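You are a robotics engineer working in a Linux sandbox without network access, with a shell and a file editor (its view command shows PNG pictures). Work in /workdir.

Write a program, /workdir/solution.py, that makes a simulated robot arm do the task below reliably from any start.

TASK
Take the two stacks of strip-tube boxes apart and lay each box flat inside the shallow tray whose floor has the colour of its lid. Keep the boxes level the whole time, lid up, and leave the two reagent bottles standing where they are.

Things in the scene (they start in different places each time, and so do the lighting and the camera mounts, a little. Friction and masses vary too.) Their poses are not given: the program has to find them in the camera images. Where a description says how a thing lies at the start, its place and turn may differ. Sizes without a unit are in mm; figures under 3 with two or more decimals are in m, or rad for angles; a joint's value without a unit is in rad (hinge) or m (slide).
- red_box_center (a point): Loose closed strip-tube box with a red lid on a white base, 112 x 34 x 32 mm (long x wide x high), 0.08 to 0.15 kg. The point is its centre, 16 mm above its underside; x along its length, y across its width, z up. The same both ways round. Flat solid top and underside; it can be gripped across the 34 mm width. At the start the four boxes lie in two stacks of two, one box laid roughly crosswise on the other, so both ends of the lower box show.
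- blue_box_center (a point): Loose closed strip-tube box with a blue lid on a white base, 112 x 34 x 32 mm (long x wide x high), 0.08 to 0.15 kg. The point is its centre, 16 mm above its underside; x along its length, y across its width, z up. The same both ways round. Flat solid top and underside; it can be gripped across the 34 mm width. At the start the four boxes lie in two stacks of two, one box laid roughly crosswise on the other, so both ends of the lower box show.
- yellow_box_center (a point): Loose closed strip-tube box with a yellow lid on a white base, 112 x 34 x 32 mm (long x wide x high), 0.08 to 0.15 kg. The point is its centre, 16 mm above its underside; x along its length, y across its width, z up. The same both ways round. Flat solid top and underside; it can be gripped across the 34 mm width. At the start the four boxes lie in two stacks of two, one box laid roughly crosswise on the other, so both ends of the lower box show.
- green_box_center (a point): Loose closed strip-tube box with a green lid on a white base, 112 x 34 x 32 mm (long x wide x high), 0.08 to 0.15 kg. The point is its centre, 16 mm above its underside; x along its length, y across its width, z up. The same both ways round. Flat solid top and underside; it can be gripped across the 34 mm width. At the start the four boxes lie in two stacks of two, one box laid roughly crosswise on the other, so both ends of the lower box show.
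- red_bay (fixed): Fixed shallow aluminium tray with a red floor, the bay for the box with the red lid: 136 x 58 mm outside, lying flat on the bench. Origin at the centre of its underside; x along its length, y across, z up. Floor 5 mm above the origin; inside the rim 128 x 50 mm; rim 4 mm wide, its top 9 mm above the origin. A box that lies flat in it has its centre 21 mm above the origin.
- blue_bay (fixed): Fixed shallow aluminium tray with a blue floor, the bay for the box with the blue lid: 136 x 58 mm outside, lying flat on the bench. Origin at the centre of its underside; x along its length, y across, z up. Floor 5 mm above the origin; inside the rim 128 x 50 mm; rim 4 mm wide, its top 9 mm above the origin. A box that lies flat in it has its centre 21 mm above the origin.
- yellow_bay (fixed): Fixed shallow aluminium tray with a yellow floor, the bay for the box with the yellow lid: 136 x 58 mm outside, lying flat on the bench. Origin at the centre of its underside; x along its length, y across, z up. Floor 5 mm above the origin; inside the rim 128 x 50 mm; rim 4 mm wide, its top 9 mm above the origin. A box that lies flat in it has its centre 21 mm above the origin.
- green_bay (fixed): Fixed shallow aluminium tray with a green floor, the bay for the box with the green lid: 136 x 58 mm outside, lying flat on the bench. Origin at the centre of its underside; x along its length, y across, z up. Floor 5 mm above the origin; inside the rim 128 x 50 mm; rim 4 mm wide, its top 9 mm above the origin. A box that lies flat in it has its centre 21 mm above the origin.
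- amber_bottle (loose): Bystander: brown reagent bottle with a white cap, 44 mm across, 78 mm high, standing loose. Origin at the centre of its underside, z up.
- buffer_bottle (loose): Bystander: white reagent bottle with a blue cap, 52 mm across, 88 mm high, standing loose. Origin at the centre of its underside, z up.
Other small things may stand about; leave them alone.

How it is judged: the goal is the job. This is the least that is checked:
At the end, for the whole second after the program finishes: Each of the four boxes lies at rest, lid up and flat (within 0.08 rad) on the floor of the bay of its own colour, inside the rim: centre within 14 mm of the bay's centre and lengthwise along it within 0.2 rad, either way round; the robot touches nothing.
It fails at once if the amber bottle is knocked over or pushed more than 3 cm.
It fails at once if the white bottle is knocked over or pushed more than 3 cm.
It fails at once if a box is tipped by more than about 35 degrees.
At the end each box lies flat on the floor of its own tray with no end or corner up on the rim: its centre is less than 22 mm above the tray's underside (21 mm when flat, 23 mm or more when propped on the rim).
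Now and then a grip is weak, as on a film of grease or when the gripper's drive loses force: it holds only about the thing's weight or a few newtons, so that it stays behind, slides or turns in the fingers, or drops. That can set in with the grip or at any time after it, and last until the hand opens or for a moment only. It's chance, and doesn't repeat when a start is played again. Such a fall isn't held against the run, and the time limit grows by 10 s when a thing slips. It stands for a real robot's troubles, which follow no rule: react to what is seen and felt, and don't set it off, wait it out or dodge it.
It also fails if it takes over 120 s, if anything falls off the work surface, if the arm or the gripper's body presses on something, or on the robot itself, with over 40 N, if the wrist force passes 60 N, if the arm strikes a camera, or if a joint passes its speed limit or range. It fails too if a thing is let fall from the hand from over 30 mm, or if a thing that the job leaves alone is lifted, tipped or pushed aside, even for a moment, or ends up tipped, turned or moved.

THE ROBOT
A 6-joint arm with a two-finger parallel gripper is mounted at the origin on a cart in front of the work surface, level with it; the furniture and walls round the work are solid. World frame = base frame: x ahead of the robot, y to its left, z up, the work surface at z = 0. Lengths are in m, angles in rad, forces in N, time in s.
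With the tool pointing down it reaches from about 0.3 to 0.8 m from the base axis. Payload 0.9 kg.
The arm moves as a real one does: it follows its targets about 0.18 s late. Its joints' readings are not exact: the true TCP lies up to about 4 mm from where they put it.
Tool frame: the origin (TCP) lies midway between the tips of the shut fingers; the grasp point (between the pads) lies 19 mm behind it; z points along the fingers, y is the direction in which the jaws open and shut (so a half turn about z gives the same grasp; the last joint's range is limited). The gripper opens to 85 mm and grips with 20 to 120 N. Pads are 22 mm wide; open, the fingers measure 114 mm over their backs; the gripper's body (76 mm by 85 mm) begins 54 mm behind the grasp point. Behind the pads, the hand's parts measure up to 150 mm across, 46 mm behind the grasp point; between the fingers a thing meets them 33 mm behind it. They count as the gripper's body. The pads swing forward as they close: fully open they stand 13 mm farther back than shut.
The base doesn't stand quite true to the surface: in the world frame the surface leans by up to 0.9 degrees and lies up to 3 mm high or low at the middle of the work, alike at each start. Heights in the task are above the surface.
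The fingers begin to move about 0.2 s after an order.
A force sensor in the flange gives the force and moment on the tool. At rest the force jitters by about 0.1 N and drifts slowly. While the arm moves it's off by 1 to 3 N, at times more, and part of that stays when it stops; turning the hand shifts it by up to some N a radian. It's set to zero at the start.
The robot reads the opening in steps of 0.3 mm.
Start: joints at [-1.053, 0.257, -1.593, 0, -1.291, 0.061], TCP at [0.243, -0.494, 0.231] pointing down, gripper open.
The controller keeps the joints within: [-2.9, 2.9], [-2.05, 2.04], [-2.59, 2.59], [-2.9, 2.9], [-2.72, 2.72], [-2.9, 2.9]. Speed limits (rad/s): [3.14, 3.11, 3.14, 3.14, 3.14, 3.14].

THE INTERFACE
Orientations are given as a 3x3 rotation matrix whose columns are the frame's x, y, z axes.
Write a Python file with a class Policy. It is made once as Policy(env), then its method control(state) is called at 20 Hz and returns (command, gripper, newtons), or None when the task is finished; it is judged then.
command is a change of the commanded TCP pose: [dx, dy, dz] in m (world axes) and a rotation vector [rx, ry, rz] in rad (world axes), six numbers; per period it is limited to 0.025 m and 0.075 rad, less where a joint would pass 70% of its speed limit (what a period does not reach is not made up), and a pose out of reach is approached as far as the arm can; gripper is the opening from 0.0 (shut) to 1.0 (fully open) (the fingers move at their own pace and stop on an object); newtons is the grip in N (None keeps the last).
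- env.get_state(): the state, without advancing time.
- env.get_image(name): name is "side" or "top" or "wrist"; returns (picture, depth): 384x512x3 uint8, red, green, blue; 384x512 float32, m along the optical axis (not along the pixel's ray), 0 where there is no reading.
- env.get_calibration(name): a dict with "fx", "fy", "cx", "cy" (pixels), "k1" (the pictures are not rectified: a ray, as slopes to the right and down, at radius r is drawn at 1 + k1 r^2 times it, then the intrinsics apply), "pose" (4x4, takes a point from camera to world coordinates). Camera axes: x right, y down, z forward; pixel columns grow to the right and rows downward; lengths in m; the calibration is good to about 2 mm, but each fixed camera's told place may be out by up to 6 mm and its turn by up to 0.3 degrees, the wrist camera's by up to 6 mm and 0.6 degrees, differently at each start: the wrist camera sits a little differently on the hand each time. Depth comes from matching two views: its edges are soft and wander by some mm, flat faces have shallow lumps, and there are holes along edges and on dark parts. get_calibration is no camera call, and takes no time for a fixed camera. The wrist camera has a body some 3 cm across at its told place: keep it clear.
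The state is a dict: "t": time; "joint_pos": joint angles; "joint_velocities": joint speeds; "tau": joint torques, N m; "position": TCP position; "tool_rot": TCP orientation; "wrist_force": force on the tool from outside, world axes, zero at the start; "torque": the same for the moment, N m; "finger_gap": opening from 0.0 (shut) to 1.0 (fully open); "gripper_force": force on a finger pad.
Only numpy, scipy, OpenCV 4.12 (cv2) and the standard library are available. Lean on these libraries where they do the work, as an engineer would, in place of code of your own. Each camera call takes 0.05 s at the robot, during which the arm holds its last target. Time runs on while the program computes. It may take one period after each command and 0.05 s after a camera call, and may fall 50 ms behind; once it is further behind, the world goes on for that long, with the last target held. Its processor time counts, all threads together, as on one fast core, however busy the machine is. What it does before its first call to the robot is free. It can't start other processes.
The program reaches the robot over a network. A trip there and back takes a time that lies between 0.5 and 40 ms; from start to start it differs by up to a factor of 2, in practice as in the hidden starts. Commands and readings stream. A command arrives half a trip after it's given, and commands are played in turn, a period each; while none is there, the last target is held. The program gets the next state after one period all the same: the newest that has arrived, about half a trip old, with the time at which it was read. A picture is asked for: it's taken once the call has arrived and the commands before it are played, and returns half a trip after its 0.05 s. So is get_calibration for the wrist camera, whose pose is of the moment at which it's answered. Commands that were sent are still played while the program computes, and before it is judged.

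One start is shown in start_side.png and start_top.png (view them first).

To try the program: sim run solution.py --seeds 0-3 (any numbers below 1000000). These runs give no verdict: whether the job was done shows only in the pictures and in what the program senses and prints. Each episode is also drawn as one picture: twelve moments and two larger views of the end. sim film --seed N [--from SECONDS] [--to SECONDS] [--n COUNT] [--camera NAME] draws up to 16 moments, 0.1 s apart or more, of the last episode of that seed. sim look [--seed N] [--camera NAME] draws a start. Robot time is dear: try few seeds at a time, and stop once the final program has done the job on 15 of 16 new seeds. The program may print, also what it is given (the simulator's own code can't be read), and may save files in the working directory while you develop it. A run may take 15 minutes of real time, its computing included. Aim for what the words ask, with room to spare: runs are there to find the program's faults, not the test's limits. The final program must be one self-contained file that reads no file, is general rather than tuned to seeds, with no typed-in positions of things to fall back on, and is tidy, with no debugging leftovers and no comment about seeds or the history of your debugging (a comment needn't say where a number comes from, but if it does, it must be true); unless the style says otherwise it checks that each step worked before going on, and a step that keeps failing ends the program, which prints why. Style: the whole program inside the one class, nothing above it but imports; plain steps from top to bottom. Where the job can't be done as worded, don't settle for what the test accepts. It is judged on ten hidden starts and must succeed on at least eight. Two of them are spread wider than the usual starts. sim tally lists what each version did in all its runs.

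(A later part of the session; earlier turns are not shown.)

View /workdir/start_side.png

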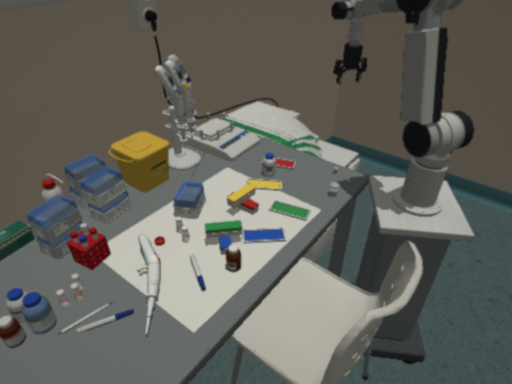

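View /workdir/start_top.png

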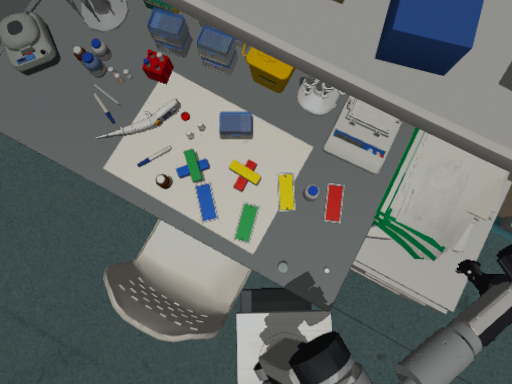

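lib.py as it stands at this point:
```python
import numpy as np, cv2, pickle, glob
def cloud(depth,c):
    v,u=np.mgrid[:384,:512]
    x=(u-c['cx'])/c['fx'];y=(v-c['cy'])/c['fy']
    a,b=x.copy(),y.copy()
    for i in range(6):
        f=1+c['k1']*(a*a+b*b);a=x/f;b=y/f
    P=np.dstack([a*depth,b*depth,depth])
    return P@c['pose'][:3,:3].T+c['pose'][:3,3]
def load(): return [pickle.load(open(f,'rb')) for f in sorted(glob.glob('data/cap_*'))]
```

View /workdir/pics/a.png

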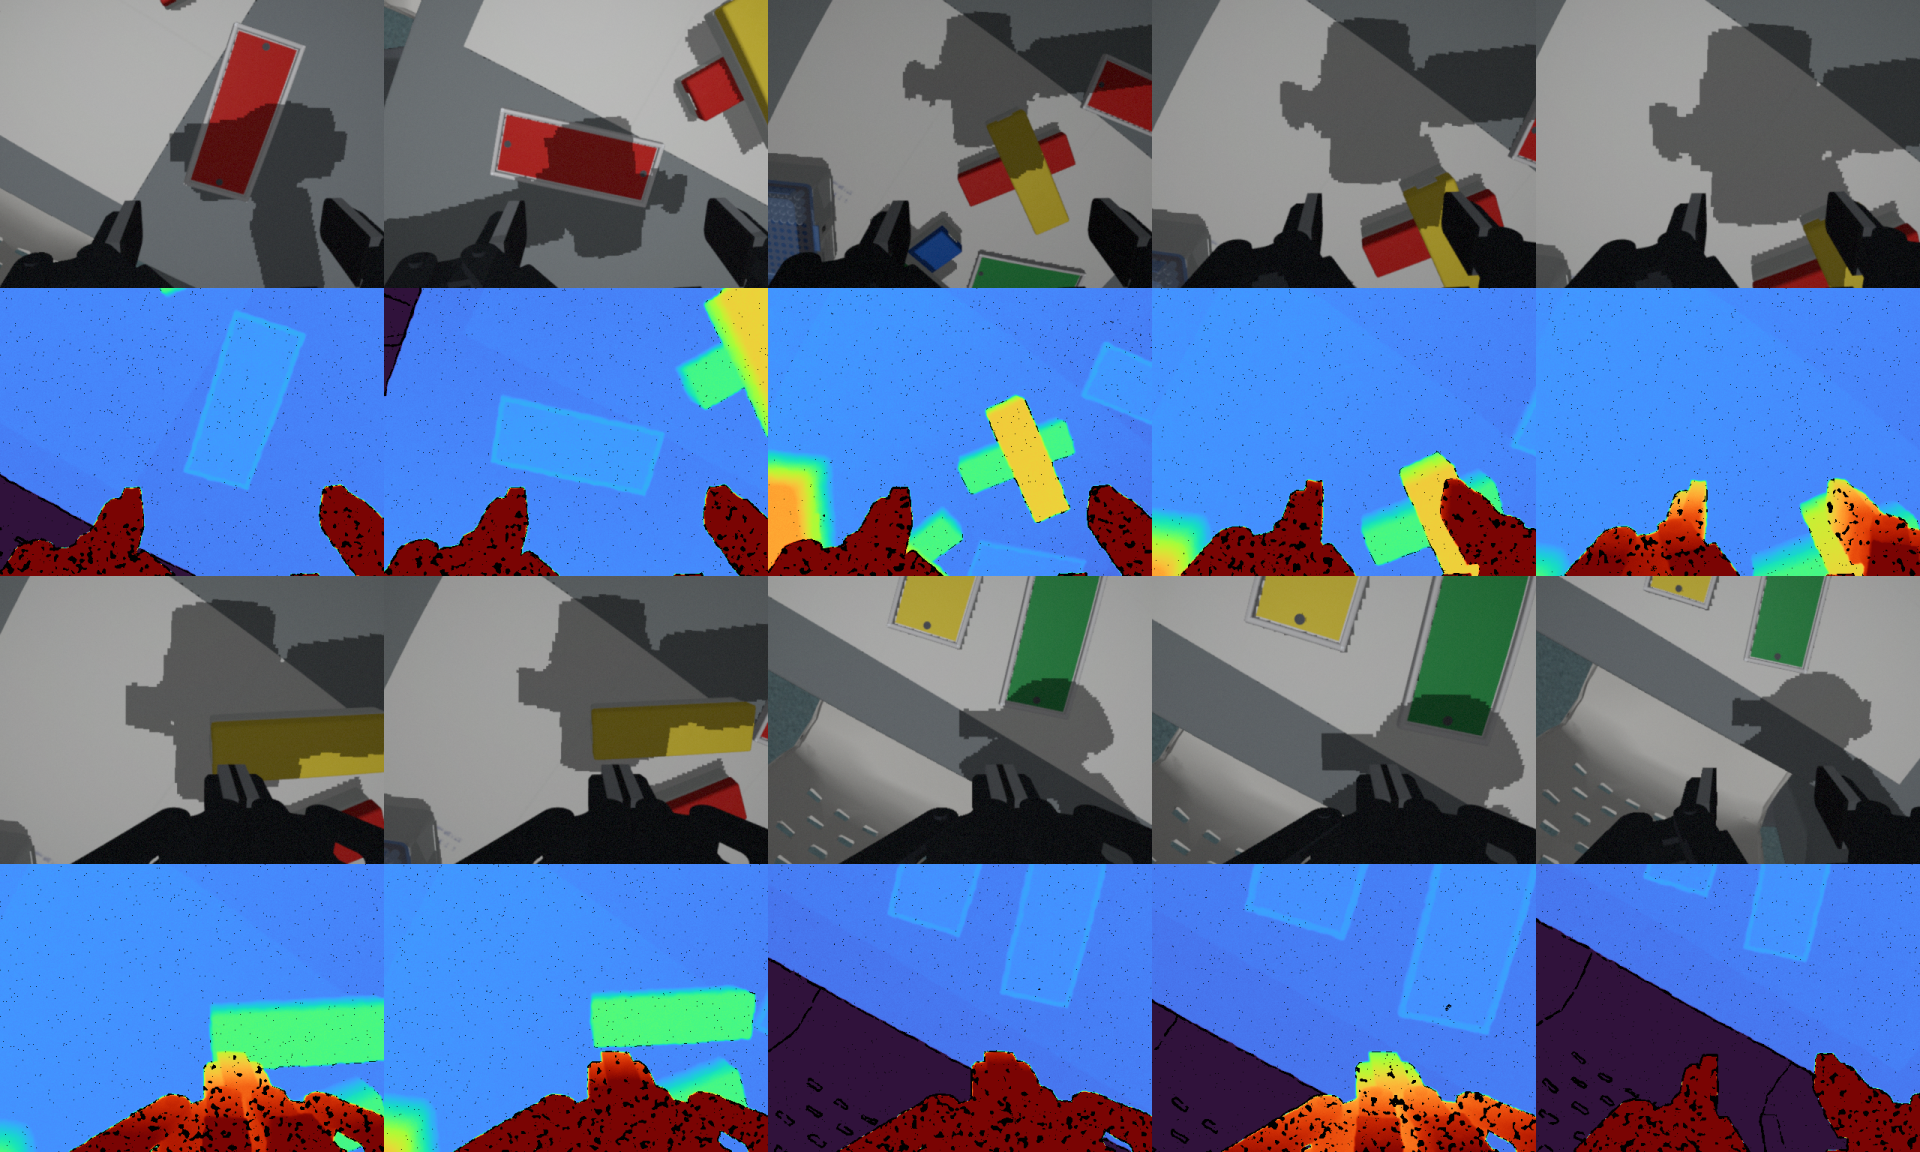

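```bash
cd /workdir; cat > solution.py <<'E'
import itertools

import cv2
import numpy as np
from scipy.spatial import cKDTree
from scipy.spatial.transform import Rotation


class Policy:
    """Unstacks four strip-tube boxes and lays each in the bay of its colour.

    The top camera finds everything roughly; the wrist camera measures each bay, each box
    before the grip, the box in the hand, and the box once it is laid down.

    A pose is (x, y, z, yaw, pitch, roll). The pose of a box is that of its lid's top, the pose
    of a bay that of its floor. The hand's frame is the tool frame turned over, so that its z
    points up as theirs does. Methods that move the robot are generators of commands.
    """

    PERIOD = 0.05
    HUES = {"red": 0, "yellow": 27, "green": 68, "blue": 109}
    BOX_SIZE = np.array([0.112, 0.034])
    BOX_HEIGHT = 0.032
    BAY_SIZE = np.array([0.128, 0.050])
    RIM_HEIGHT = 0.004                        # above the bay's floor
    BOX_LEVELS = (0.020, 0.110)               # heights above the bench at which lids are sought
    BAY_LEVELS = (-0.008, 0.016)

    FULL_OPENING = 0.085
    OPENING = 0.052
    GRIP_FORCE = 30.0
    GRIP_DEPTH = 0.019                        # fingertips below the lid's top
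    TRAVEL_HEIGHT = 0.115                     # fingertips clear the bottles
    VIEW = (-0.032, -0.017, 0.115, 0, 0, 0)   # puts the wrist camera over a face, hiding its sides
    TRIES = 5

    # Parts of the hand, as (centre x, centre y, half size x, half size y, underside) in its frame.
    HAND = ((0, 0, 0.013, 0.041, 0.0),        # fingers
            (0, 0, 0.019, 0.059, 0.035),      # finger links
            (0, 0, 0.040, 0.045, 0.073),      # body
            (0, 0, 0.020, 0.072, 0.090),      # knuckles
            (0.067, 0.017, 0.022, 0.022, 0.122))  # camera

    def __init__(self, env):
        self.env = env
        self.state = env.get_state()
        self.home = self.hand_pose()
        self.target = self.home.copy()
        self.opening = self.FULL_OPENING
        told = env.get_calibration("wrist")["pose"]
        self.told_mount = np.linalg.inv(self.matrix(self.home)) @ told
        self.mount = self.told_mount.copy()
        self.rays = {name: self.pixel_rays(name) for name in ("top", "wrist")}
        self.boxes, self.bays = {}, {}
        self.top_error = np.zeros(3)
        self.clutter = self.bench = None
        self.steps = self.job()

    def control(self, state):
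        self.state = state
        try:
            return next(self.steps, None)
        except RuntimeError as reason:
            print(f"Stopped: {reason}")
            return None

    # ---------------------------------------------------------------- the job

    def job(self):
        # 1. Find the bays from above, and measure them from close by.
        yield from self.measure_bays(self.survey_bays(self.picture("top")))

        # 2. Move the boxes, upper ones first. A box is done once it is seen flat in its bay.
        todo = sorted(self.HUES, key=lambda colour: -self.boxes[colour][2])
        tries = dict.fromkeys(self.HUES, 0)
        while todo:
            colour = todo[0]
            yield from self.locate_box(colour)
            if self.lies_in_bay(colour):
                print(f"{colour} box lies in its bay")
                todo.pop(0)
                continue
            if tries[colour] == self.TRIES:
                raise RuntimeError(f"the {colour} box is not in its bay after {self.TRIES} tries")
            if tries[colour]:
                # A box that went astray may have struck finished ones: check those again.
                todo += [other for other in self.HUES if other not in todo
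                         and self.distance(self.boxes[other], self.boxes[colour]) < 0.14]
            tries[colour] += 1
            yield from self.transfer(colour)
        print("All four boxes lie in their bays")

    def measure_bays(self, rough):
        order = sorted(rough, key=lambda colour: self.distance(rough[colour], self.home))
        yield from self.calibrate_wrist(order[0], rough[order[0]])
        for colour in order:
            self.bays[colour] = yield from self.measure_bay(colour, rough[colour])
        # Bring what the top camera saw into line with the wrist camera.
        self.top_error = np.mean([rough[c][:3] - self.bays[c][:3] for c in order], axis=0)
        for colour in self.boxes:
            self.boxes[colour][:3] -= self.top_error
        self.clutter -= self.top_error

    def calibrate_wrist(self, colour, rough):
        """Find the wrist camera's sideways mounting error: it turns with the hand, a bay doesn't."""
        seen, turns = [], []
        for turn in (-np.pi / 2, 0):
            seen.append((yield from self.measure_bay(colour, rough, turn))[:2])
            turns.append(self.matrix(self.hand_pose())[:2, :2])
        error = np.linalg.solve(turns[0] - turns[1], seen[0] - seen[1])
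        if np.linalg.norm(error) > 0.015:
            raise RuntimeError("two views of the same bay disagree")
        self.mount[:2, 3] -= error

    def measure_bay(self, colour, rough, turn=0.0):
        yield from self.travel(self.compose(rough, (0, 0, 0, turn, 0, 0), self.VIEW))
        for _ in range(self.TRIES):
            bay = self.find(self.picture("wrist"), colour, self.BAY_SIZE, self.BAY_LEVELS, 0.008)
            if bay is not None and self.distance(bay, rough) < 0.04:
                return bay
            yield from self.wait(0.1)
        raise RuntimeError(f"the wrist camera does not find the {colour} bay")

    def locate_box(self, colour):
        """Measure a box from straight above; if it isn't where expected, ask the top camera."""
        for _ in range(self.TRIES):
            expected = self.level(self.boxes[colour])
            yield from self.travel(self.compose(self.facing_hand(expected), self.VIEW))
            box = self.find(self.picture("wrist"), colour, self.BOX_SIZE, self.BOX_LEVELS, 0.008)
            if box is None:
                print(f"{colour} box is not below the hand: looking from above")
                yield from self.travel(self.home)
                self.survey_boxes(self.picture("top"))
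                continue
            self.boxes[colour] = box
            if self.distance(box, expected) < 0.025:
                return
        raise RuntimeError(f"the {colour} box is nowhere to be seen lid up")

    def lies_in_bay(self, colour):
        lid = self.relative(self.bays[colour], self.boxes[colour])
        corners = self.apply(lid, self.face_points(2, 2))
        return (np.all(np.abs(corners[:, :2]) < self.BAY_SIZE / 2 - 0.001)
                and abs(lid[2] - self.BOX_HEIGHT) < 0.002 and self.tilt(lid) < 0.03)

    def transfer(self, colour):
        """One try at moving a box to its bay. Ends with the hand open and the box's likely pose."""
        grasp, planned = self.choose_grasp(colour)
        resting = self.boxes[colour]

        # Grip.
        above = self.compose(grasp, (0, 0, 0.06, 0, 0, 0))
        above[2] = max(above[2], self.TRAVEL_HEIGHT)
        self.opening = self.OPENING
        yield from self.travel(above, settle=False)
        yield from self.move(self.compose(grasp, (0, 0, self.GRIP_DEPTH + 0.006, 0, 0, 0)), 0.2)
        yield from self.settle()
        if not (yield from self.move(grasp, 0.05, self.touch_guard(6.0))):
            print(f"{colour} box: the fingers met something on the way down")
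            return
        yield from self.settle()
        yield from self.set_fingers(0.0)
        if not self.holding():
            print(f"{colour} box: the fingers did not close on it")
            yield from self.set_fingers(self.OPENING)
            return

        # Lift, and see that the box came along as it was gripped.
        goal = self.compose(self.bays[colour], (0, 0, self.BOX_HEIGHT, 0, 0, 0), self.inverse(planned))
        height, bend = self.choose_route(colour, grasp, goal, planned)
        yield from self.move(np.r_[grasp[:2], grasp[2] + 0.012, grasp[3:]], 0.08)
        yield from self.settle()
        held = self.box_in_hand(colour)
        if held is None or self.has_slipped(held, planned):
            print(f"{colour} box slipped on lifting: gripping again")
            yield from self.set_down(self.compose(resting, self.inverse(planned)))
            return

        # Carry.
        yield from self.move(np.r_[grasp[:2], height, grasp[3], 0, 0], 0.15, self.dropped)
        if self.holding():
            yield from self.move(np.r_[goal[:2], height, goal[3], 0, 0], 0.28, self.dropped, bend)
        lost_at = self.compose(self.hand_pose(), planned)
        if self.holding():
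            yield from self.settle()
        if not self.holding():
            print(f"{colour} box dropped on the way")
            self.boxes[colour] = np.r_[lost_at[:2], resting[2], lost_at[3:]]
            yield from self.release()
            return

        # Lay it down as it now sits in the hand.
        seen = self.box_in_hand(colour)
        if seen is not None:
            held = seen
        if self.has_slipped(held, planned):
            print(f"{colour} box shifted in the hand: allowing for it")
        self.boxes[colour] = self.level(self.compose(self.bays[colour], (0, 0, self.BOX_HEIGHT, 0, 0, 0)))
        goal = self.compose(self.boxes[colour], self.inverse(held))
        yield from self.move(np.r_[goal[:2], max(height, goal[2] + 0.012), goal[3:]], 0.1, self.dropped)
        yield from self.set_down(goal)

    def set_down(self, goal):
        """Lower the hand until the box is felt to bear on something, then let go."""
        touch = self.touch_guard(4.0)
        for clearance, speed in ((0.004, 0.06), (-0.006, 0.012)):
            pose = np.r_[goal[:2], goal[2] + clearance, goal[3:]]
            if self.dropped() or not (yield from self.move(pose, speed, lambda: touch() or self.dropped())):
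                break
        yield from self.release()

    def release(self):
        if self.dropped():
            # Shut fingers may stand on the lid; opening there would drag it.
            yield from self.move(self.target + (0, 0, 0.015, 0, 0, 0), 0.1)
        yield from self.set_fingers(self.OPENING)
        if self.gap() < self.OPENING - 0.006:
            raise RuntimeError("the fingers do not open")

    def has_slipped(self, held, planned):
        shift = np.abs(held - planned)
        return shift[0] > 0.007 or shift[2] > 0.005 or shift[4] > 0.08

    # ---------------------------------------------------------------- planning

    def choose_grasp(self, colour):
        """The most central grip that leaves room for the hand both at the box and at its bay.

        Returns the hand's pose and the box's pose in the hand.
        """
        box = self.boxes[colour]
        if self.tilt(box) < 0.05:
            box = self.level(box)
        laid = self.compose(self.bays[colour], (0, 0, self.BOX_HEIGHT, 0, 0, 0))
        near = self.facing_hand(box)
        ways = [way for way in (near, self.compose(near, (0, 0, 0, np.pi, 0, 0)))
                if abs(self.wrist_turn(way)) < 2.5]
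        obstacles = self.obstacles(colour)
        for margin, way, shift in itertools.product((0.012, 0.007, 0.003, 0.0), ways,
                                                    (0, -0.01, 0.01, -0.02, 0.02, 0.03)):
            offset = (shift, 0, -self.GRIP_DEPTH, 0, 0, 0)
            grasp, goal = self.compose(way, offset), self.compose(laid, offset)
            if all(self.lowest(pose, self.HAND, obstacles, margin) < pose[2] - 0.003
                   for pose in (grasp, goal)):
                return grasp, self.inverse(offset)
        raise RuntimeError(f"no room for the hand at the {colour} box or its bay")

    def choose_route(self, colour, start, goal, held):
        """A low route over the bench that keeps clear of everything: its height and its bend."""
        parts = self.HAND + ((held[0], 0, *self.BOX_SIZE / 2, held[2] - self.BOX_HEIGHT),)
        obstacles = self.obstacles(colour)
        sideways = np.array([start[1] - goal[1], goal[0] - start[0], 0, 0, 0, 0])
        sideways /= max(np.linalg.norm(sideways), 0.1)
        routes = []
        for bulge in (0, -0.05, 0.05, -0.1, 0.1, -0.15, 0.15):
            path = self.path(start, goal, np.linspace(0, 1, 30), bulge * sideways)
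            reach = np.hypot(path[:, 0], path[:, 1])
            brink = self.bench.query(path[6:-6, :2], k=500)[0][:, -1].max() > 0.052
            if bulge and (brink or reach.min() < 0.35 or reach.max() > 0.76):
                continue
            height = max(start[2], goal[2] + self.RIM_HEIGHT,
                         *(self.lowest(pose, parts, obstacles, 0.014) for pose in path)) + 0.016
            routes.append((height + 0.1 * abs(bulge), height, bulge))
        _, height, bulge = min(routes)
        return height, bulge * sideways

    def obstacles(self, colour):
        """Points on everything that stands on the bench, except the given box."""
        lids = [self.apply(box, self.face_points(15, 5))
                for other, box in self.boxes.items() if other != colour]
        return np.vstack([self.clutter, *lids])

    def lowest(self, pose, parts, obstacles, margin):
        """The lowest height of the hand at which its parts, widened by a margin, clear the points."""
        cos, sin = np.cos(pose[3]), np.sin(pose[3])
        x, y = ((obstacles[:, :2] - pose[:2]) @ [[cos, -sin], [sin, cos]]).T
        height = -np.inf
        for mid_x, mid_y, half_x, half_y, underside in parts:
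            below = (np.abs(x - mid_x) < half_x + margin) & (np.abs(y - mid_y) < half_y + margin)
            height = max(height, obstacles[below, 2].max(initial=-np.inf) - underside)
        return height

    def facing_hand(self, face):
        """Of a face's two equal poses, the one that turns the hand less without twisting the wrist."""
        ways = [way for way in (face, self.compose(face, (0, 0, 0, np.pi, 0, 0)))
                if abs(self.wrist_turn(way)) < 2.0]
        return min(ways, key=lambda way: abs(way[3] - self.target[3]))

    # ---------------------------------------------------------------- seeing

    def survey_bays(self, picture):
        bays = {colour: self.find(picture, colour, self.BAY_SIZE, self.BAY_LEVELS, 0.016)
                for colour in self.HUES}
        for colour, bay in bays.items():
            if bay is None:
                raise RuntimeError(f"the top camera does not find the {colour} bay")
        self.survey_boxes(picture)
        return {colour: self.level(bay) for colour, bay in bays.items()}

    def survey_boxes(self, picture):
        """From a top picture, note the boxes, the extent of the bench and what else stands on it."""
        points, heights = picture["points"], picture["heights"]
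        spread = cv2.morphologyEx(np.nan_to_num(points[..., 2]).astype(np.float32),
                                  cv2.MORPH_GRADIENT, np.ones((3, 3)))
        nearby = (np.linalg.norm(points[..., :2], axis=2) < 0.95) & (spread < 0.1)
        self.bench = cKDTree(points[nearby & (heights > -0.01) & (heights < 0.12)][:, :2])
        clutter = points[nearby & (heights > 0.014) & (heights < 0.4)]
        for colour in self.HUES:
            box = self.find(picture, colour, self.BOX_SIZE, self.BOX_LEVELS, 0.016)
            if box is not None:
                self.boxes[colour] = self.level(box)
            if colour not in self.boxes:
                raise RuntimeError(f"the top camera does not find the {colour} box")
            local = self.apply(self.inverse(self.boxes[colour]), clutter)
            clutter = clutter[np.any(np.abs(local[:, :2]) > self.BOX_SIZE / 2 + 0.014, axis=1)]
        self.clutter = clutter

    def pixel_rays(self, name):
        camera = self.env.get_calibration(name)
        intrinsics = np.array([[camera["fx"], 0, camera["cx"]], [0, camera["fy"], camera["cy"]], [0, 0, 1]])
        slopes = cv2.initInverseRectificationMap(intrinsics, np.array([camera["k1"], 0, 0, 0]),
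                                                 np.eye(3), np.eye(3), (512, 384), cv2.CV_32FC1)
        return np.dstack([*slopes, np.ones((384, 512))])

    def picture(self, name, in_hand=False):
        """Colours, rays and points of one picture, in the world's frame or in the hand's."""
        rgb, depth = self.env.get_image(name)
        if in_hand:
            camera = self.mount
        elif name == "wrist":
            camera = self.env.get_calibration(name)["pose"] @ np.linalg.inv(self.told_mount) @ self.mount
        else:
            camera = self.env.get_calibration(name)["pose"].copy()
            camera[:3, 3] -= self.top_error
        rays = cv2.transform(self.rays[name], camera[:3, :3])
        points = camera[:3, 3] + rays * np.where(depth > 0, depth, np.nan)[..., None]
        picture = {"hsv": cv2.cvtColor(rgb, cv2.COLOR_RGB2HSV), "eye": camera[:3, 3],
                   "rays": rays, "points": points}
        if not in_hand:
            sample = points[::4, ::4].reshape(-1, 3)
            bench = sample[(np.abs(sample[:, 2]) < 0.025) & (np.linalg.norm(sample, axis=1) < 0.9)]
            if len(bench) < 100:
                raise RuntimeError(f"the {name} camera does not see the bench")
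            origin, normal = self.fit_plane(bench)
            picture["heights"] = (points - origin) @ normal
        return picture

    def colour_mask(self, picture, colour):
        hue, saturation, value = cv2.split(picture["hsv"])
        off_hue = np.abs((hue.astype(np.int16) - self.HUES[colour] + 90) % 180 - 90)
        return (off_hue < 14) & (saturation > 95) & (value > 25)

    def find(self, picture, colour, size, levels, tolerance):
        """The pose of the coloured rectangle that best matches a size, or None.

        It may show as two patches, as a lid does with a box across it.
        """
        coloured = self.colour_mask(picture, colour)
        mask = coloured & (picture["heights"] > levels[0]) & (picture["heights"] < levels[1])
        count, labels, stats, _ = cv2.connectedComponentsWithStats(mask.astype(np.uint8))
        patches = [np.nonzero(labels == i) for i in range(1, count) if stats[i, cv2.CC_STAT_AREA] > 25]
        centres = [picture["points"][patch].mean(axis=0) for patch in patches]
        best, least = None, tolerance
        for i, j in itertools.combinations_with_replacement(range(len(patches)), 2):
            if self.distance(centres[i], centres[j]) > size[0] or np.linalg.norm(centres[i]) > 0.86:
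                continue
            pixels = patches[i] if i == j else tuple(np.hstack([patches[i], patches[j]]))
            plane, outline = self.flatten(picture, pixels)
            centre, sides, angle = cv2.minAreaRect(outline.astype(np.float32))
            misfit = np.abs(np.sort(sides)[::-1] - size).max()
            if misfit < least:
                yaw = np.radians(angle) + (np.pi / 2 if sides[0] < sides[1] else 0)
                best, least = self.compose(plane, (*centre, 0, yaw, 0, 0)), misfit
        if best is not None and abs(self.wrist_turn(best)) > np.pi / 2:
            best = self.compose(best, (0, 0, 0, np.pi, 0, 0))
        return best

    def box_in_hand(self, colour):
        """The held box's pose in the hand, from the end of its lid that the camera sees, or None."""
        if not self.holding():
            return None
        picture = self.picture("wrist", in_hand=True)
        x, y, z = np.moveaxis(picture["points"], 2, 0)
        mask = self.colour_mask(picture, colour) & (np.abs(y) < 0.02) & (x > -0.01) & (z > -0.018)
        mask = cv2.morphologyEx(mask.astype(np.uint8), cv2.MORPH_OPEN, np.ones((3, 3)))
        if mask.sum() < 1000:
            return None
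        plane, outline = self.flatten(picture, np.nonzero(mask))
        end = np.percentile(outline[:, 0], 99.7)
        x, _, z, _, pitch, _ = self.compose(plane, (end - self.BOX_SIZE[0] / 2, 0, 0, 0, 0, 0))
        if abs(pitch) < 0.03:
            z, pitch = plane[2], 0.0
        return np.array([x, 0, z, 0, pitch, 0])       # the pads fix the other three

    def flatten(self, picture, pixels):
        """The plane of a patch, and where in that plane the rays of its pixels land."""
        points, rays = picture["points"][pixels], picture["rays"][pixels]
        origin, normal = self.fit_plane(points)
        rays = rays[np.abs((points - origin) @ normal) < 0.012]
        hits = picture["eye"] + rays * ((origin - picture["eye"]) @ normal / (rays @ normal))[:, None]
        plane = np.r_[origin, 0, np.arctan2(normal[0], normal[2]), -np.arcsin(normal[1])]
        return plane, self.apply(self.inverse(plane), hits)[:, :2]

    @staticmethod
    def fit_plane(points):
        """A point on, and the upward normal of, the plane on which most of the points lie."""
        points = points[::len(points) // 3000 + 1]
        design = np.c_[points[:, :2], np.ones(len(points))]
        plane = np.array([0, 0, np.median(points[:, 2])])
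        for _ in range(5):
            errors = np.abs(design @ plane - points[:, 2])
            inliers = errors <= 2.5 * np.median(errors)
            plane = np.linalg.lstsq(design[inliers], points[inliers, 2], rcond=None)[0]
        normal = np.r_[-plane[:2], 1]
        return points[inliers].mean(axis=0), normal / np.linalg.norm(normal)

    # ---------------------------------------------------------------- moving and feeling

    def travel(self, pose, settle=True):
        """Move the empty hand, first rising clear of everything on the bench."""
        if self.target[2] < self.TRAVEL_HEIGHT:
            yield from self.move(np.r_[self.target[:2], self.TRAVEL_HEIGHT, self.target[3:]], 0.25)
        yield from self.move(np.r_[pose[:2], max(pose[2], self.TRAVEL_HEIGHT), pose[3:]], 0.36)
        if settle:
            yield from self.settle()

    def move(self, pose, speed, stop=None, bend=0.0):
        """Move with a ramped speed. Returns False, halted in place, if stop() comes true."""
        change = pose - self.target
        length = np.linalg.norm(change[:3]) + np.linalg.norm(bend)
        duration = max(length / speed, np.linalg.norm(change[3:]) / 1.2, self.PERIOD)
        ramp = 2 if speed < 0.07 else 6
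        pace = np.convolve(np.ones(int(np.ceil(duration / self.PERIOD))), np.ones(ramp))
        for point in self.path(self.target, pose, np.cumsum(pace) / pace.sum(), bend):
            if stop and stop():
                yield from self.move_back_to_hand()
                return False
            yield self.command(point)
        return True

    def move_back_to_hand(self):
        """Take back the lead that the target has on the arm, as far as one period allows."""
        lead = self.target[:3] - self.state["position"]
        yield self.command(self.target - np.r_[lead * min(1, 0.01 / (np.linalg.norm(lead) + 1e-9)), 0, 0, 0])

    def settle(self):
        """Wait for the arm to come to rest, and make up for motion that the controller cut short."""
        goal = self.target.copy()
        for _ in range(3):
            yield from self.wait(0.2)
            for _ in range(20):
                if np.abs(self.state["joint_velocities"]).max() < 0.012:
                    break
                yield from self.wait(self.PERIOD)
            error = np.abs(self.hand_pose() - goal)
            if error[:3].max() < 0.003 and error[3:].max() < 0.015:
                return
            self.target = self.hand_pose()
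            yield from self.move(goal, 0.1)

    def set_fingers(self, opening):
        self.opening = opening
        yield from self.wait(0.35)
        for _ in range(20):
            before = self.gap()
            yield from self.wait(0.1)
            if abs(self.gap() - before) < 0.0005:
                return

    def wait(self, seconds):
        for _ in range(round(seconds / self.PERIOD)):
            yield self.command(self.target)

    def command(self, pose):
        turn = Rotation.from_euler("ZYX", pose[3:]) * Rotation.from_euler("ZYX", self.target[3:]).inv()
        step = np.r_[pose[:3] - self.target[:3], turn.as_rotvec()]
        self.target = pose.copy()
        return step, self.opening / self.FULL_OPENING, self.GRIP_FORCE

    def touch_guard(self, newtons):
        """A test for an upward push on the hand beyond the force that is read now."""
        base = self.state["wrist_force"][2]
        return lambda: self.state["wrist_force"][2] - base > newtons

    def gap(self):
        return self.state["finger_gap"] * self.FULL_OPENING

    def holding(self):
        return abs(self.gap() - self.BOX_SIZE[1]) < 0.006

    def dropped(self):
        return self.gap() < self.BOX_SIZE[1] - 0.006

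    def hand_pose(self):
        hand = np.eye(4)
        hand[:3, :3] = self.state["tool_rot"] * [1, -1, -1]
        hand[:3, 3] = self.state["position"]
        return self.pose(hand)

    # ---------------------------------------------------------------- geometry

    @staticmethod
    def matrix(pose):
        matrix = np.eye(4)
        matrix[:3, :3] = Rotation.from_euler("ZYX", pose[3:]).as_matrix()
        matrix[:3, 3] = pose[:3]
        return matrix

    @staticmethod
    def pose(matrix):
        return np.r_[matrix[:3, 3], Rotation.from_matrix(matrix[:3, :3]).as_euler("ZYX")]

    def compose(self, *poses):
        return self.pose(np.linalg.multi_dot([self.matrix(pose) for pose in poses]))

    def inverse(self, pose):
        return self.pose(np.linalg.inv(self.matrix(pose)))

    def relative(self, base, pose):
        return self.compose(self.inverse(base), pose)

    def apply(self, pose, points):
        return points @ self.matrix(pose)[:3, :3].T + pose[:3]

    def face_points(self, along, across):
        """A grid of points that spans a lid, in its frame."""
        x, y = np.meshgrid(np.linspace(-0.5, 0.5, along), np.linspace(-0.5, 0.5, across))
        return np.c_[x.ravel() * self.BOX_SIZE[0], y.ravel() * self.BOX_SIZE[1], np.zeros(x.size)]

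    @staticmethod
    def path(start, end, shares, bend):
        return start + np.outer(shares, end - start) + np.outer(4 * shares * (1 - shares), bend)

    @staticmethod
    def wrist_turn(pose):
        """About the angle of the last joint with the hand in this pose."""
        return pose[3] - np.arctan2(pose[1], pose[0])

    @staticmethod
    def level(pose):
        return np.r_[pose[:4], 0, 0]

    @staticmethod
    def tilt(pose):
        return np.hypot(pose[4], pose[5])

    @staticmethod
    def distance(a, b):
        return np.linalg.norm(a[:2] - b[:2])
E
cat > off.py <<'E'
from lib import *
import time
from solution import Policy
np.set_printoptions(precision=3,suppress=True,linewidth=200)
class Env:
    def __init__(s,d): s.d=d
    def get_state(s): return s.d['state']
    def get_calibration(s,n): return s.d[n][1]
    def get_image(s,n): return s.d[n][0]
for k,d in enumerate(load()):
    p=Policy(Env(d)); t=time.process_time()
    if k==0:
        pic=p.picture('top'); print(np.nanmax(abs(pic['points']-cloud(d['top'][0][1],d['top'][1]))), p.told_mount)
    p.bays=p.survey_bays(p.picture('top')); print(k,'t',round(time.process_time()-t,2),len(p.clutter))
    for c in sorted(p.HUES,key=lambda c:-p.boxes[c][2]):
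        t=time.process_time()
        g,h=p.choose_grasp(c); laid=p.compose(p.bays[c],(0,0,.032,0,0,0)); goal=p.compose(laid,p.inverse(h))
        ms=[max([m for m in np.arange(-.01,.05,.002) if p.lowest(q,p.HAND,p.obstacles(c),m)<q[2]-.003]) for q in (g,goal)]
        t=time.process_time()
        H,b=p.choose_route(c,g,goal,h)
        print('  ',c,p.boxes[c][:4],p.bays[c][:4],'shift',h[0].round(3),'margins',np.array(ms),'H',H.round(3),'bend',np.linalg.norm(b).round(2),round(time.process_time()-t,2))
        p.boxes[c]=laid
E
OMP_NUM_THREADS=1 OPENBLAS_NUM_THREADS=1 python3 off.py
```

```text
6.963940801796298e-08 [[-0.001 -0.965 -0.263  0.068]
 [-1.     0.001  0.     0.017]
 [ 0.     0.263 -0.965  0.144]
 [ 0.     0.     0.     1.   ]]
0 t 0.1 15720
   green [ 0.617  0.01   0.064 -1.531] [0.449 0.274 0.    0.   ] shift 0.0 margins [0.048 0.048] H 0.061 bend 0.0 0.07
   yellow [0.658 0.25  0.061 1.486] [0.429 0.036 0.003 0.023] shift 0.0 margins [0.048 0.048] H 0.058 bend 0.0 0.07
   red [ 0.618  0.011  0.032 -0.258] [ 0.429 -0.116  0.004  0.277] shift 0.01 margins [0.012 0.048] H 0.048 bend 0.0 0.07
   blue [ 0.658  0.25   0.029 -0.006] [ 0.571  0.164  0.002 -0.054] shift 0.0 margins [0.014 0.048] H 0.055 bend 0.0 0.07
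1 t 0.06 15813
   green [ 0.667  0.189  0.068 -0.769] [ 0.533  0.222  0.007 -0.196] shift 0.0 margins [0.048 0.038] H 0.065 bend 0.0 0.08
   yellow [ 0.561  0.062  0.068 -1.099] [ 0.589  0.303  0.007 -0.292] shift 0.0 margins [0.048 0.008] H 0.068 bend 0.0 0.08
   red [0.568 0.07  0.037 0.479] [ 0.429 -0.     0.008 -0.296] shift 0.0 margins [0.048 0.034] H 0.048 bend 0.0 0.07
   blue [0.666 0.188 0.036 0.778] [ 0.495 -0.192  0.011  0.127] shift 0.0 margins [0.02  0.018] H 0.052 bend 0.0 0.07
2 t 0.07 14624
   green [ 0.646 -0.048  0.066  1.099] [ 0.513 -0.134  0.006  0.079] shift 0.0 margins [0.048 0.032] H 0.063 bend 0.0 0.07
   yellow [0.629 0.352 0.062 0.456] [ 0.463  0.266  0.001 -0.216] shift 0.0 margins [0.034 0.024] H 0.059 bend 0.05 0.05
   blue [ 0.645 -0.043  0.034 -0.588] [ 0.558  0.102  0.005 -0.266] shift 0.0 margins [0.016 0.044] H 0.05 bend 0.05 0.06
   red [ 0.628  0.351  0.03  -1.045] [ 0.429  0.045  0.003 -0.245] shift 0.0 margins [0.026 0.042] H 0.111 bend 0.0 0.06
3 t 0.06 14768
   green [ 0.693  0.025  0.07  -1.172] [ 0.528 -0.238  0.012  0.268] shift 0.02 margins [0.044 0.006] H 0.067 bend 0.0 0.07
   yellow [ 0.575  0.199  0.067 -0.885] [0.457 0.256 0.006 0.006] shift 0.0 margins [0.048 0.048] H 0.065 bend 0.0 0.07
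   red [0.689 0.024 0.038 0.691] [ 0.469 -0.141  0.012  0.053] shift -0.02 margins [0.026 0.02 ] H 0.053 bend 0.0 0.07
   blue [0.582 0.201 0.036 0.523] [ 0.526  0.088  0.008 -0.208] shift 0.0 margins [0.026 0.048] H 0.041 bend 0.0 0.07
4 t 0.07 15692
   yellow [0.659 0.194 0.059 1.477] [ 0.453  0.268 -0.003 -0.012] shift 0.0 margins [0.048 0.048] H 0.056 bend 0.0 0.07
   green [0.591 0.023 0.059 1.332] [ 0.458 -0.06   0.    -0.057] shift 0.0 margins [0.048 0.048] H 0.056 bend 0.0 0.07
   red [ 0.591  0.027  0.026 -0.04 ] [ 0.408 -0.157  0.001 -0.251] shift 0.0 margins [0.03  0.036] H 0.034 bend 0.1 0.07
   blue [ 0.66   0.194  0.026 -0.271] [ 0.486  0.151 -0.001 -0.198] shift 0.01 margins [0.02  0.046] H 0.032 bend 0.0 0.07
5 t 0.07 15138
   yellow [0.645 0.034 0.067 1.551] [ 0.409 -0.2    0.006 -0.166] shift 0.0 margins [0.048 0.048] H 0.065 bend 0.0 0.07
   green [ 0.617  0.23   0.063 -1.11 ] [0.446 0.013 0.007 0.201] shift 0.0 margins [0.048 0.048] H 0.061 bend 0.0 0.07
   blue [0.65  0.028 0.036 0.439] [ 0.542 -0.098  0.007 -0.283] shift 0.02 margins [0.016 0.044] H 0.066 bend 0.0 0.07
   red [0.612 0.233 0.032 0.106] [ 0.457  0.269  0.004 -0.13 ] shift 0.0 margins [0.014 0.048] H 0.037 bend 0.05 0.07
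6 t 0.07 14705
   yellow [0.525 0.05  0.068 0.766] [0.441 0.267 0.006 0.213] shift 0.01 margins [0.048 0.012] H 0.065 bend 0.0 0.06
   green [0.619 0.242 0.066 1.128] [ 0.47  -0.199  0.012  0.18 ] shift 0.0 margins [0.048 0.046] H 0.064 bend 0.0 0.07
   blue [ 0.523  0.05   0.035 -0.576] [ 0.424 -0.053  0.01  -0.101] shift 0.0 margins [0.046 0.048] H 0.048 bend 0.0 0.06
   red [ 0.62   0.236  0.035 -0.817] [ 0.497  0.164  0.008 -0.068] shift 0.0 margins [0.03  0.032] H 0.048 bend 0.0 0.07
7 t 0.07 15516
   yellow [0.615 0.05  0.069 1.561] [ 0.578 -0.153  0.011 -0.133] shift 0.0 margins [0.048 0.01 ] H 0.066 bend 0.0 0.07
   green [0.604 0.193 0.067 1.558] [0.452 0.259 0.005 0.04 ] shift 0.0 margins [0.048 0.048] H 0.066 bend 0.0 0.08
   red [ 0.604  0.196  0.037 -0.115] [ 0.477  0.121  0.008 -0.161] shift 0.0 margins [0.014 0.048] H 0.057 bend 0.0 0.08
   blue [0.616 0.045 0.036 0.067] [ 0.426 -0.011  0.008  0.195] shift 0.0 margins [0.02  0.048] H 0.047 bend 0.0 0.07
8 t 0.07 15286
   yellow [ 0.723 -0.021  0.068 -0.769] [ 0.448  0.269  0.004 -0.269] shift 0.0 margins [0.048 0.048] H 0.065 bend 0.1 0.07
   green [ 0.606  0.158  0.066 -0.765] [0.449 0.121 0.006 0.166] shift 0.0 margins [0.048 0.048] H 0.063 bend 0.0 0.07
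   blue [ 0.723 -0.02   0.035  0.897] [ 0.474 -0.075  0.008  0.245] shift 0.0 margins [0.032 0.048] H 0.041 bend 0.0 0.07
   red [0.606 0.161 0.033 0.832] [ 0.473 -0.171  0.007  0.169] shift 0.02 margins [0.036 0.004] H 0.056 bend 0.1 0.07
9 t 0.07 15701
   yellow [ 0.668  0.068  0.068 -0.18 ] [ 0.447  0.252  0.006 -0.145] shift 0.0 margins [0.048 0.048] H 0.065 bend 0.0 0.07
   green [0.668 0.238 0.067 1.61 ] [ 0.489 -0.201  0.009 -0.065] shift 0.0 margins [0.038 0.036] H 0.064 bend 0.0 0.07
   red [0.668 0.065 0.035 1.437] [0.552 0.149 0.007 0.17 ] shift 0.0 margins [0.026 0.018] H 0.047 bend 0.0 0.07
   blue [0.666 0.24  0.035 0.078] [ 0.406 -0.107  0.009 -0.06 ] shift 0.0 margins [0.018 0.03 ] H 0.068 bend 0.0 0.07
10 t 0.08 16359
   yellow [ 0.688 -0.036  0.066 -0.873] [ 0.424 -0.057  0.006  0.013] shift 0.0 margins [0.048 0.046] H 0.063 bend 0.0 0.08
   green [ 0.526  0.075  0.063 -0.509] [0.528 0.35  0.002 0.175] shift 0.0 margins [0.048 0.048] H 0.06 bend 0.0 0.07
   blue [ 0.69  -0.036  0.033  1.003] [ 0.468 -0.247  0.006 -0.222] shift 0.0 margins [0.022 0.042] H 0.048 bend 0.05 0.08
   red [0.522 0.072 0.03  0.79 ] [ 0.585  0.228  0.003 -0.28 ] shift 0.0 margins [0.048 0.028] H 0.044 bend 0.0 0.07
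11 t 0.07 14893
   green [0.695 0.02  0.071 0.963] [0.555 0.349 0.009 0.26 ] shift 0.0 margins [0.048 0.012] H 0.097 bend 0.0 0.06
   yellow [0.546 0.216 0.068 1.543] [ 0.557 -0.133  0.011 -0.102] shift 0.0 margins [0.048 0.022] H 0.066 bend 0.0 0.07
   blue [ 0.7    0.017  0.038 -0.624] [0.516 0.118 0.01  0.203] shift 0.0 margins [0.012 0.012] H 0.049 bend 0.0 0.07
   red [ 0.541  0.215  0.037 -0.051] [ 0.448 -0.     0.01  -0.212] shift 0.0 margins [0.024 0.048] H 0.049 bend 0.15 0.07
```

```bash
cd /workdir; cat > ed.py <<'E'
s=open('solution.py').read()
def rep(a,b):
    global s
    assert s.count(a)==1,(s.count(a),a)
    s=s.replace(a,b)
rep('''            local = self.apply(self.inverse(self.boxes[colour]), clutter)
            clutter = clutter[np.any(np.abs(local[:, :2]) > self.BOX_SIZE / 2 + 0.014, axis=1)]
''','''            # Drop the box's own points, and those that its soft edges smear along the rays.
            into_lid = self.inverse(self.boxes[colour])
            local, eye = self.apply(into_lid, clutter), self.apply(into_lid, picture["eye"])
            smeared = eye + (local - eye) * eye[2] / (eye[2] - local[:, 2:])
            own = [np.all(np.abs(p[:, :2]) < self.BOX_SIZE / 2 + 0.014, axis=1) for p in (local, smeared)]
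            clutter = clutter[~(own[0] | own[1])]
''')
rep("for turn in (-np.pi / 2, 0):","for turn in (-np.copysign(np.pi / 2, self.wrist_turn(rough)), 0):")
rep('''            brink = self.bench.query(path[6:-6, :2], k=500)[0][:, -1].max() > 0.052
            if bulge and (brink or reach.min() < 0.35 or reach.max() > 0.76):
''','''            around = path[6:-6, None, :2] + 0.05 * np.array([(1, 0), (-1, 0), (0, 1), (0, -1)])
            near_brink = self.bench.query(around)[0].max() > 0.015
            if bulge and (near_brink or reach.min() < 0.35 or reach.max() > 0.76):
''')
rep('''        touch = self.touch_guard(4.0)
        for clearance, speed in ((0.004, 0.06), (-0.006, 0.012)):
            pose = np.r_[goal[:2], goal[2] + clearance, goal[3:]]
            if self.dropped() or not (yield from self.move(pose, speed, lambda: touch() or self.dropped())):
                break
''','''        bump, touch = self.touch_guard(7.0), self.touch_guard(4.0)
        yield from self.move(goal + (0, 0, 0.004, 0, 0, 0), 0.06, lambda: bump() or self.dropped())
        yield from self.move(goal - (0, 0, 0.006, 0, 0, 0), 0.012, lambda: touch() or self.dropped())
''')
rep('''        base = self.state["wrist_force"][2]
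        return lambda: self.state["wrist_force"][2] - base > newtons''','''        base = np.median(self.upward_forces)
        return lambda: self.upward_forces[-1] - base > newtons''')
rep('''        self.state = state
        try''','''        self.state = state
        self.upward_forces.append(state["wrist_force"][2])
        try''')
rep("        self.boxes, self.bays = {}, {}\n","        self.upward_forces = collections.deque(maxlen=5)\n        self.boxes, self.bays = {}, {}\n")
rep("import itertools","import collections\nimport itertools")
open('solution.py','w').write(s)
E
python3 ed.py; OMP_NUM_THREADS=1 python3 off.py | grep -o 'shift.*' | head -24
cat > hook.py <<'E'

import pickle, time
np.set_printoptions(precision=4,suppress=True,linewidth=200)
Base=Policy
class Policy(Base):
    def __init__(s,env):
        s.log=[];s.pics=[];s.notes=[]
        class E:
            get_state=env.get_state; get_calibration=env.get_calibration
            def get_image(n):
                r=env.get_image(n); s.pics.append((n,s.state['t'],r[0],r[1].astype('f4'),s.hand_pose())); return r
        super().__init__(E)
    def say(s,*a): print('   [%.1f]'%s.state['t'],*a)
    def control(s,st):
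        s.log.append((st,s.target.copy(),s.opening))
        r=super().control(st)
        if r is None:
            tag=int(time.time()*1000)%10**8; print('   log',tag)
            pickle.dump((s.log,s.pics,s.mount),open('/workdir/data/run_%d.pkl'%tag,'wb'))
        return r
    def calibrate_wrist(s,*a):
        yield from super().calibrate_wrist(*a); s.say('mount err',(s.told_mount-s.mount)[:2,3]*1000)
    def choose_grasp(s,c):
        g,h=super().choose_grasp(c); s.say('grasp',c,g,'shift',round(h[0],3)); return g,h
    def choose_route(s,*a):
        r=super().choose_route(*a); s.H=r[0]; return r
    def box_in_hand(s,c):
        r=super().box_in_hand(c); s.say('held',None if r is None else np.round(r[[0,2,4]]*1000,1),'gap %.1f F %.0f H %.3f'%(s.gap()*1000,s.state['gripper_force'],s.H)); return r
    def lies_in_bay(s,c):
        l=s.relative(s.bays[c],s.boxes[c])
        if s.distance(l,l*0)<.05: s.say('in bay',c,np.round(l*1000,1))
        return super().lies_in_bay(c)
E
cat solution.py hook.py > dev.py; time sim run dev.py --seeds 0-2
```

```text
shift 0.0 margins [0.048 0.048] H 0.061 bend 0.0 0.06
shift 0.0 margins [0.048 0.048] H 0.058 bend 0.0 0.07
shift 0.0 margins [0.048 0.048] H 0.041 bend 0.0 0.06
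shift 0.0 margins [0.026 0.048] H 0.035 bend 0.0 0.06
shift 0.0 margins [0.048 0.038] H 0.065 bend 0.0 0.07
shift 0.0 margins [0.048 0.008] H 0.068 bend 0.0 0.07
shift 0.0 margins [0.048 0.034] H 0.048 bend 0.0 0.06
shift 0.0 margins [0.03  0.018] H 0.052 bend 0.0 0.06
shift 0.0 margins [0.048 0.032] H 0.063 bend 0.0 0.06
shift 0.0 margins [0.034 0.024] H 0.059 bend 0.05 0.05
shift 0.0 margins [0.048 0.044] H 0.045 bend 0.0 0.06
shift 0.0 margins [0.026 0.042] H 0.111 bend 0.0 0.05
shift 0.02 margins [0.044 0.006] H 0.067 bend 0.0 0.07
shift 0.0 margins [0.048 0.048] H 0.065 bend 0.0 0.07
shift -0.02 margins [0.048 0.02 ] H 0.053 bend 0.0 0.06
shift 0.0 margins [0.026 0.048] H 0.041 bend 0.0 0.06
shift 0.0 margins [0.048 0.048] H 0.056 bend 0.0 0.07
shift 0.0 margins [0.048 0.048] H 0.056 bend 0.0 0.06
shift 0.0 margins [0.048 0.036] H 0.034 bend 0.1 0.06
shift 0.0 margins [0.048 0.048] H 0.032 bend 0.0 0.06
shift 0.0 margins [0.048 0.048] H 0.065 bend 0.0 0.06
shift 0.0 margins [0.048 0.048] H 0.061 bend 0.0 0.06
shift 0.0 margins [0.048 0.04 ] H 0.045 bend 0.0 0.06
shift 0.0 margins [0.048 0.048] H 0.037 bend 0.0 0.06
seed 0: ran (55.35 s, 0.4 s of it while the program computed)
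  peaks (forces smoothed over 0.04 s; joint_speed as a share of its limit): {'wrist_N': 25.62, 'joint_speed': 0.5}
  printed:
       [4.5] mount err [-2.6972 -1.0779]
       [10.9] grasp yellow [ 0.5534  0.0676  0.05   -1.0771  0.      0.    ] shift 0.01
       [14.5] held [ 9.2 16.   0. ] gap 32.9 F 37 H 0.066
       [16.7] held [ 9.  15.9  0. ] gap 32.9 F 37 H 0.066
       [20.6] in bay yellow [ 0.5 -0.1 31.9  2.7  0.2 -3.2]
    yellow box lies in its bay
       [21.8] grasp green [ 0.6877  0.1642  0.049  -0.7758  0.      0.    ] shift -0.03
       [25.4] held [-27.8  18.3   0. ] gap 32.9 F 34 H 0.065
       [27.1] held [-27.8  18.4   0. ] gap 32.9 F 34 H 0.065
       [31.0] in bay green [-2.8 -0.2 32.  -8.7  0.5  2.9]
    green box lies in its bay
       [32.5] grasp red [0.5641 0.0663 0.0175 0.4618 0.     0.    ] shift 0.0
       [36.3] held [ 0.7 18.1  0. ] gap 33.2 F 30 H 0.048
       [38.2] held [ 0.7 18.2  0. ] gap 33.2 F 30 H 0.048
       [41.8] in bay red [ 0.2 -1.  31.7  6.   1.6 -2.7]
    red box lies in its bay
       [43.6] grasp blue [0.6636 0.1851 0.0167 0.7478 0.     0.    ] shift 0.0
       [47.5] held [ 0.5 18.6  0. ] gap 33.5 F 14 H 0.048
       [50.1] held [ 0.5 18.6  0. ] gap 33.5 F 14 H 0.048
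       [53.9] in bay blue [-0.7 -0.3 31.8  3.8  1.9 -4.6]
    blue box lies in its bay
    All four boxes lie in their bays
       log 14148707
seed 1: ran (56.62 s, 0.25 s of it while the program computed)
  peaks (forces smoothed over 0.04 s; joint_speed as a share of its limit): {'wrist_N': 23.93, 'joint_speed': 0.42}
  printed:
       [4.5] mount err [-2.0502  4.0037]
       [11.4] grasp green [ 0.6223 -0.0126  0.0497 -1.5279  0.      0.    ] shift -0.01
       [15.1] held [-11.1  18.5   0. ] gap 33.2 F 31 H 0.066
       [17.4] held [-9.8 18.5  0. ] gap 33.2 F 31 H 0.066
       [21.4] in bay green [-0.7 -0.1 31.7  1.8  0.2  1.5]
    green box lies in its bay
       [23.6] grasp yellow [0.6641 0.2375 0.0474 1.4454 0.     0.    ] shift 0.0
       [27.3] held [ 1.  18.1  0. ] gap 33.2 F 31 H 0.064
       [29.6] held [ 1.  18.2  0. ] gap 33.2 F 31 H 0.064
       [33.4] in bay yellow [-0.1 -0.6 31.7 -1.6  1.4 -2.7]
    yellow box lies in its bay
       [34.9] grasp red [ 0.6224  0.      0.0175 -0.2398  0.      0.    ] shift 0.0
       [38.6] held [ 0.5 18.5  0. ] gap 33.2 F 30 H 0.047
       [40.7] held [ 0.5 18.6  0. ] gap 33.2 F 30 H 0.047
       [44.2] in bay red [-0.9 -0.3 31.9 -0.   0.2  1.3]
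    red box lies in its bay
       [46.4] grasp blue [ 0.6645  0.2403  0.0154 -0.0148  0.      0.    ] shift 0.0
       [50.1] held [-0.2 18.5  0. ] gap 33.2 F 31 H 0.039
       [51.7] held [ 0.4 18.5  0. ] gap 33.2 F 31 H 0.039
       [55.1] in bay blue [-0.4 -0.6 31.9 -5.2 -0.4 -0.4]
    blue box lies in its bay
    All four boxes lie in their bays
       log 14147682
seed 2: ran (58.7 s, 0.21 s of it while the program computed)
  peaks (forces smoothed over 0.04 s; joint_speed as a share of its limit): {'wrist_N': 24.85, 'joint_speed': 0.55}
  printed:
       [4.6] mount err [-3.6564 -1.882 ]
       [11.5] grasp green [ 0.6417 -0.0522  0.0487  1.0651  0.      0.    ] shift 0.0
       [15.2] held [ 0.7 18.1  0. ] gap 33.2 F 30 H 0.065
       [17.1] held [ 0.7 18.1  0. ] gap 33.2 F 30 H 0.065
       [20.9] in bay green [-0.  -0.4 31.8 -9.3  1.8 -3.6]
    green box lies in its bay
       [23.2] grasp yellow [0.6522 0.3611 0.0449 0.4272 0.     0.    ] shift -0.03
       [27.0] held [-27.3  18.3   0. ] gap 33.2 F 34 H 0.061
       [29.0] held [-27.5  18.3   0. ] gap 33.2 F 34 H 0.061
       [32.9] in bay yellow [ -2.2  -0.5  31.7 -15.    0.2   0.3]
    yellow box lies in its bay
       [34.8] grasp blue [ 0.6649 -0.0651  0.0167 -0.591   0.      0.    ] shift -0.03
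       [38.6] held [-27.8  18.5   0. ] gap 33.2 F 30 H 0.046
       [40.4] held [-27.8  18.5   0. ] gap 33.2 F 30 H 0.046
       [44.0] in bay blue [ -2.7  -0.7  32.  -14.8   0.8  -2.9]
    blue box lies in its bay
       [45.8] grasp red [ 0.6238  0.3462  0.013  -1.0415  0.      0.    ] shift 0.0
       [49.5] held [-0.3 18.5  0. ] gap 33.2 F 31 H 0.114
       [52.5] held [-0.3 18.6  0. ] gap 33.2 F 31 H 0.114
       [57.2] in bay red [ 0.1 -0.5 31.8 -5.7  2.7 -2.7]
    red box lies in its bay
    All four boxes lie in their bays
       log 14148813
seed 0 drawn, picture: /workdir/pics/film_16_0.png
seed 1 drawn, picture: /workdir/pics/film_16_1.png
seed 2 drawn, picture: /workdir/pics/film_16_2.png
3 run

real	0m38.884s
user	0m0.020s
sys	0m0.004s
```

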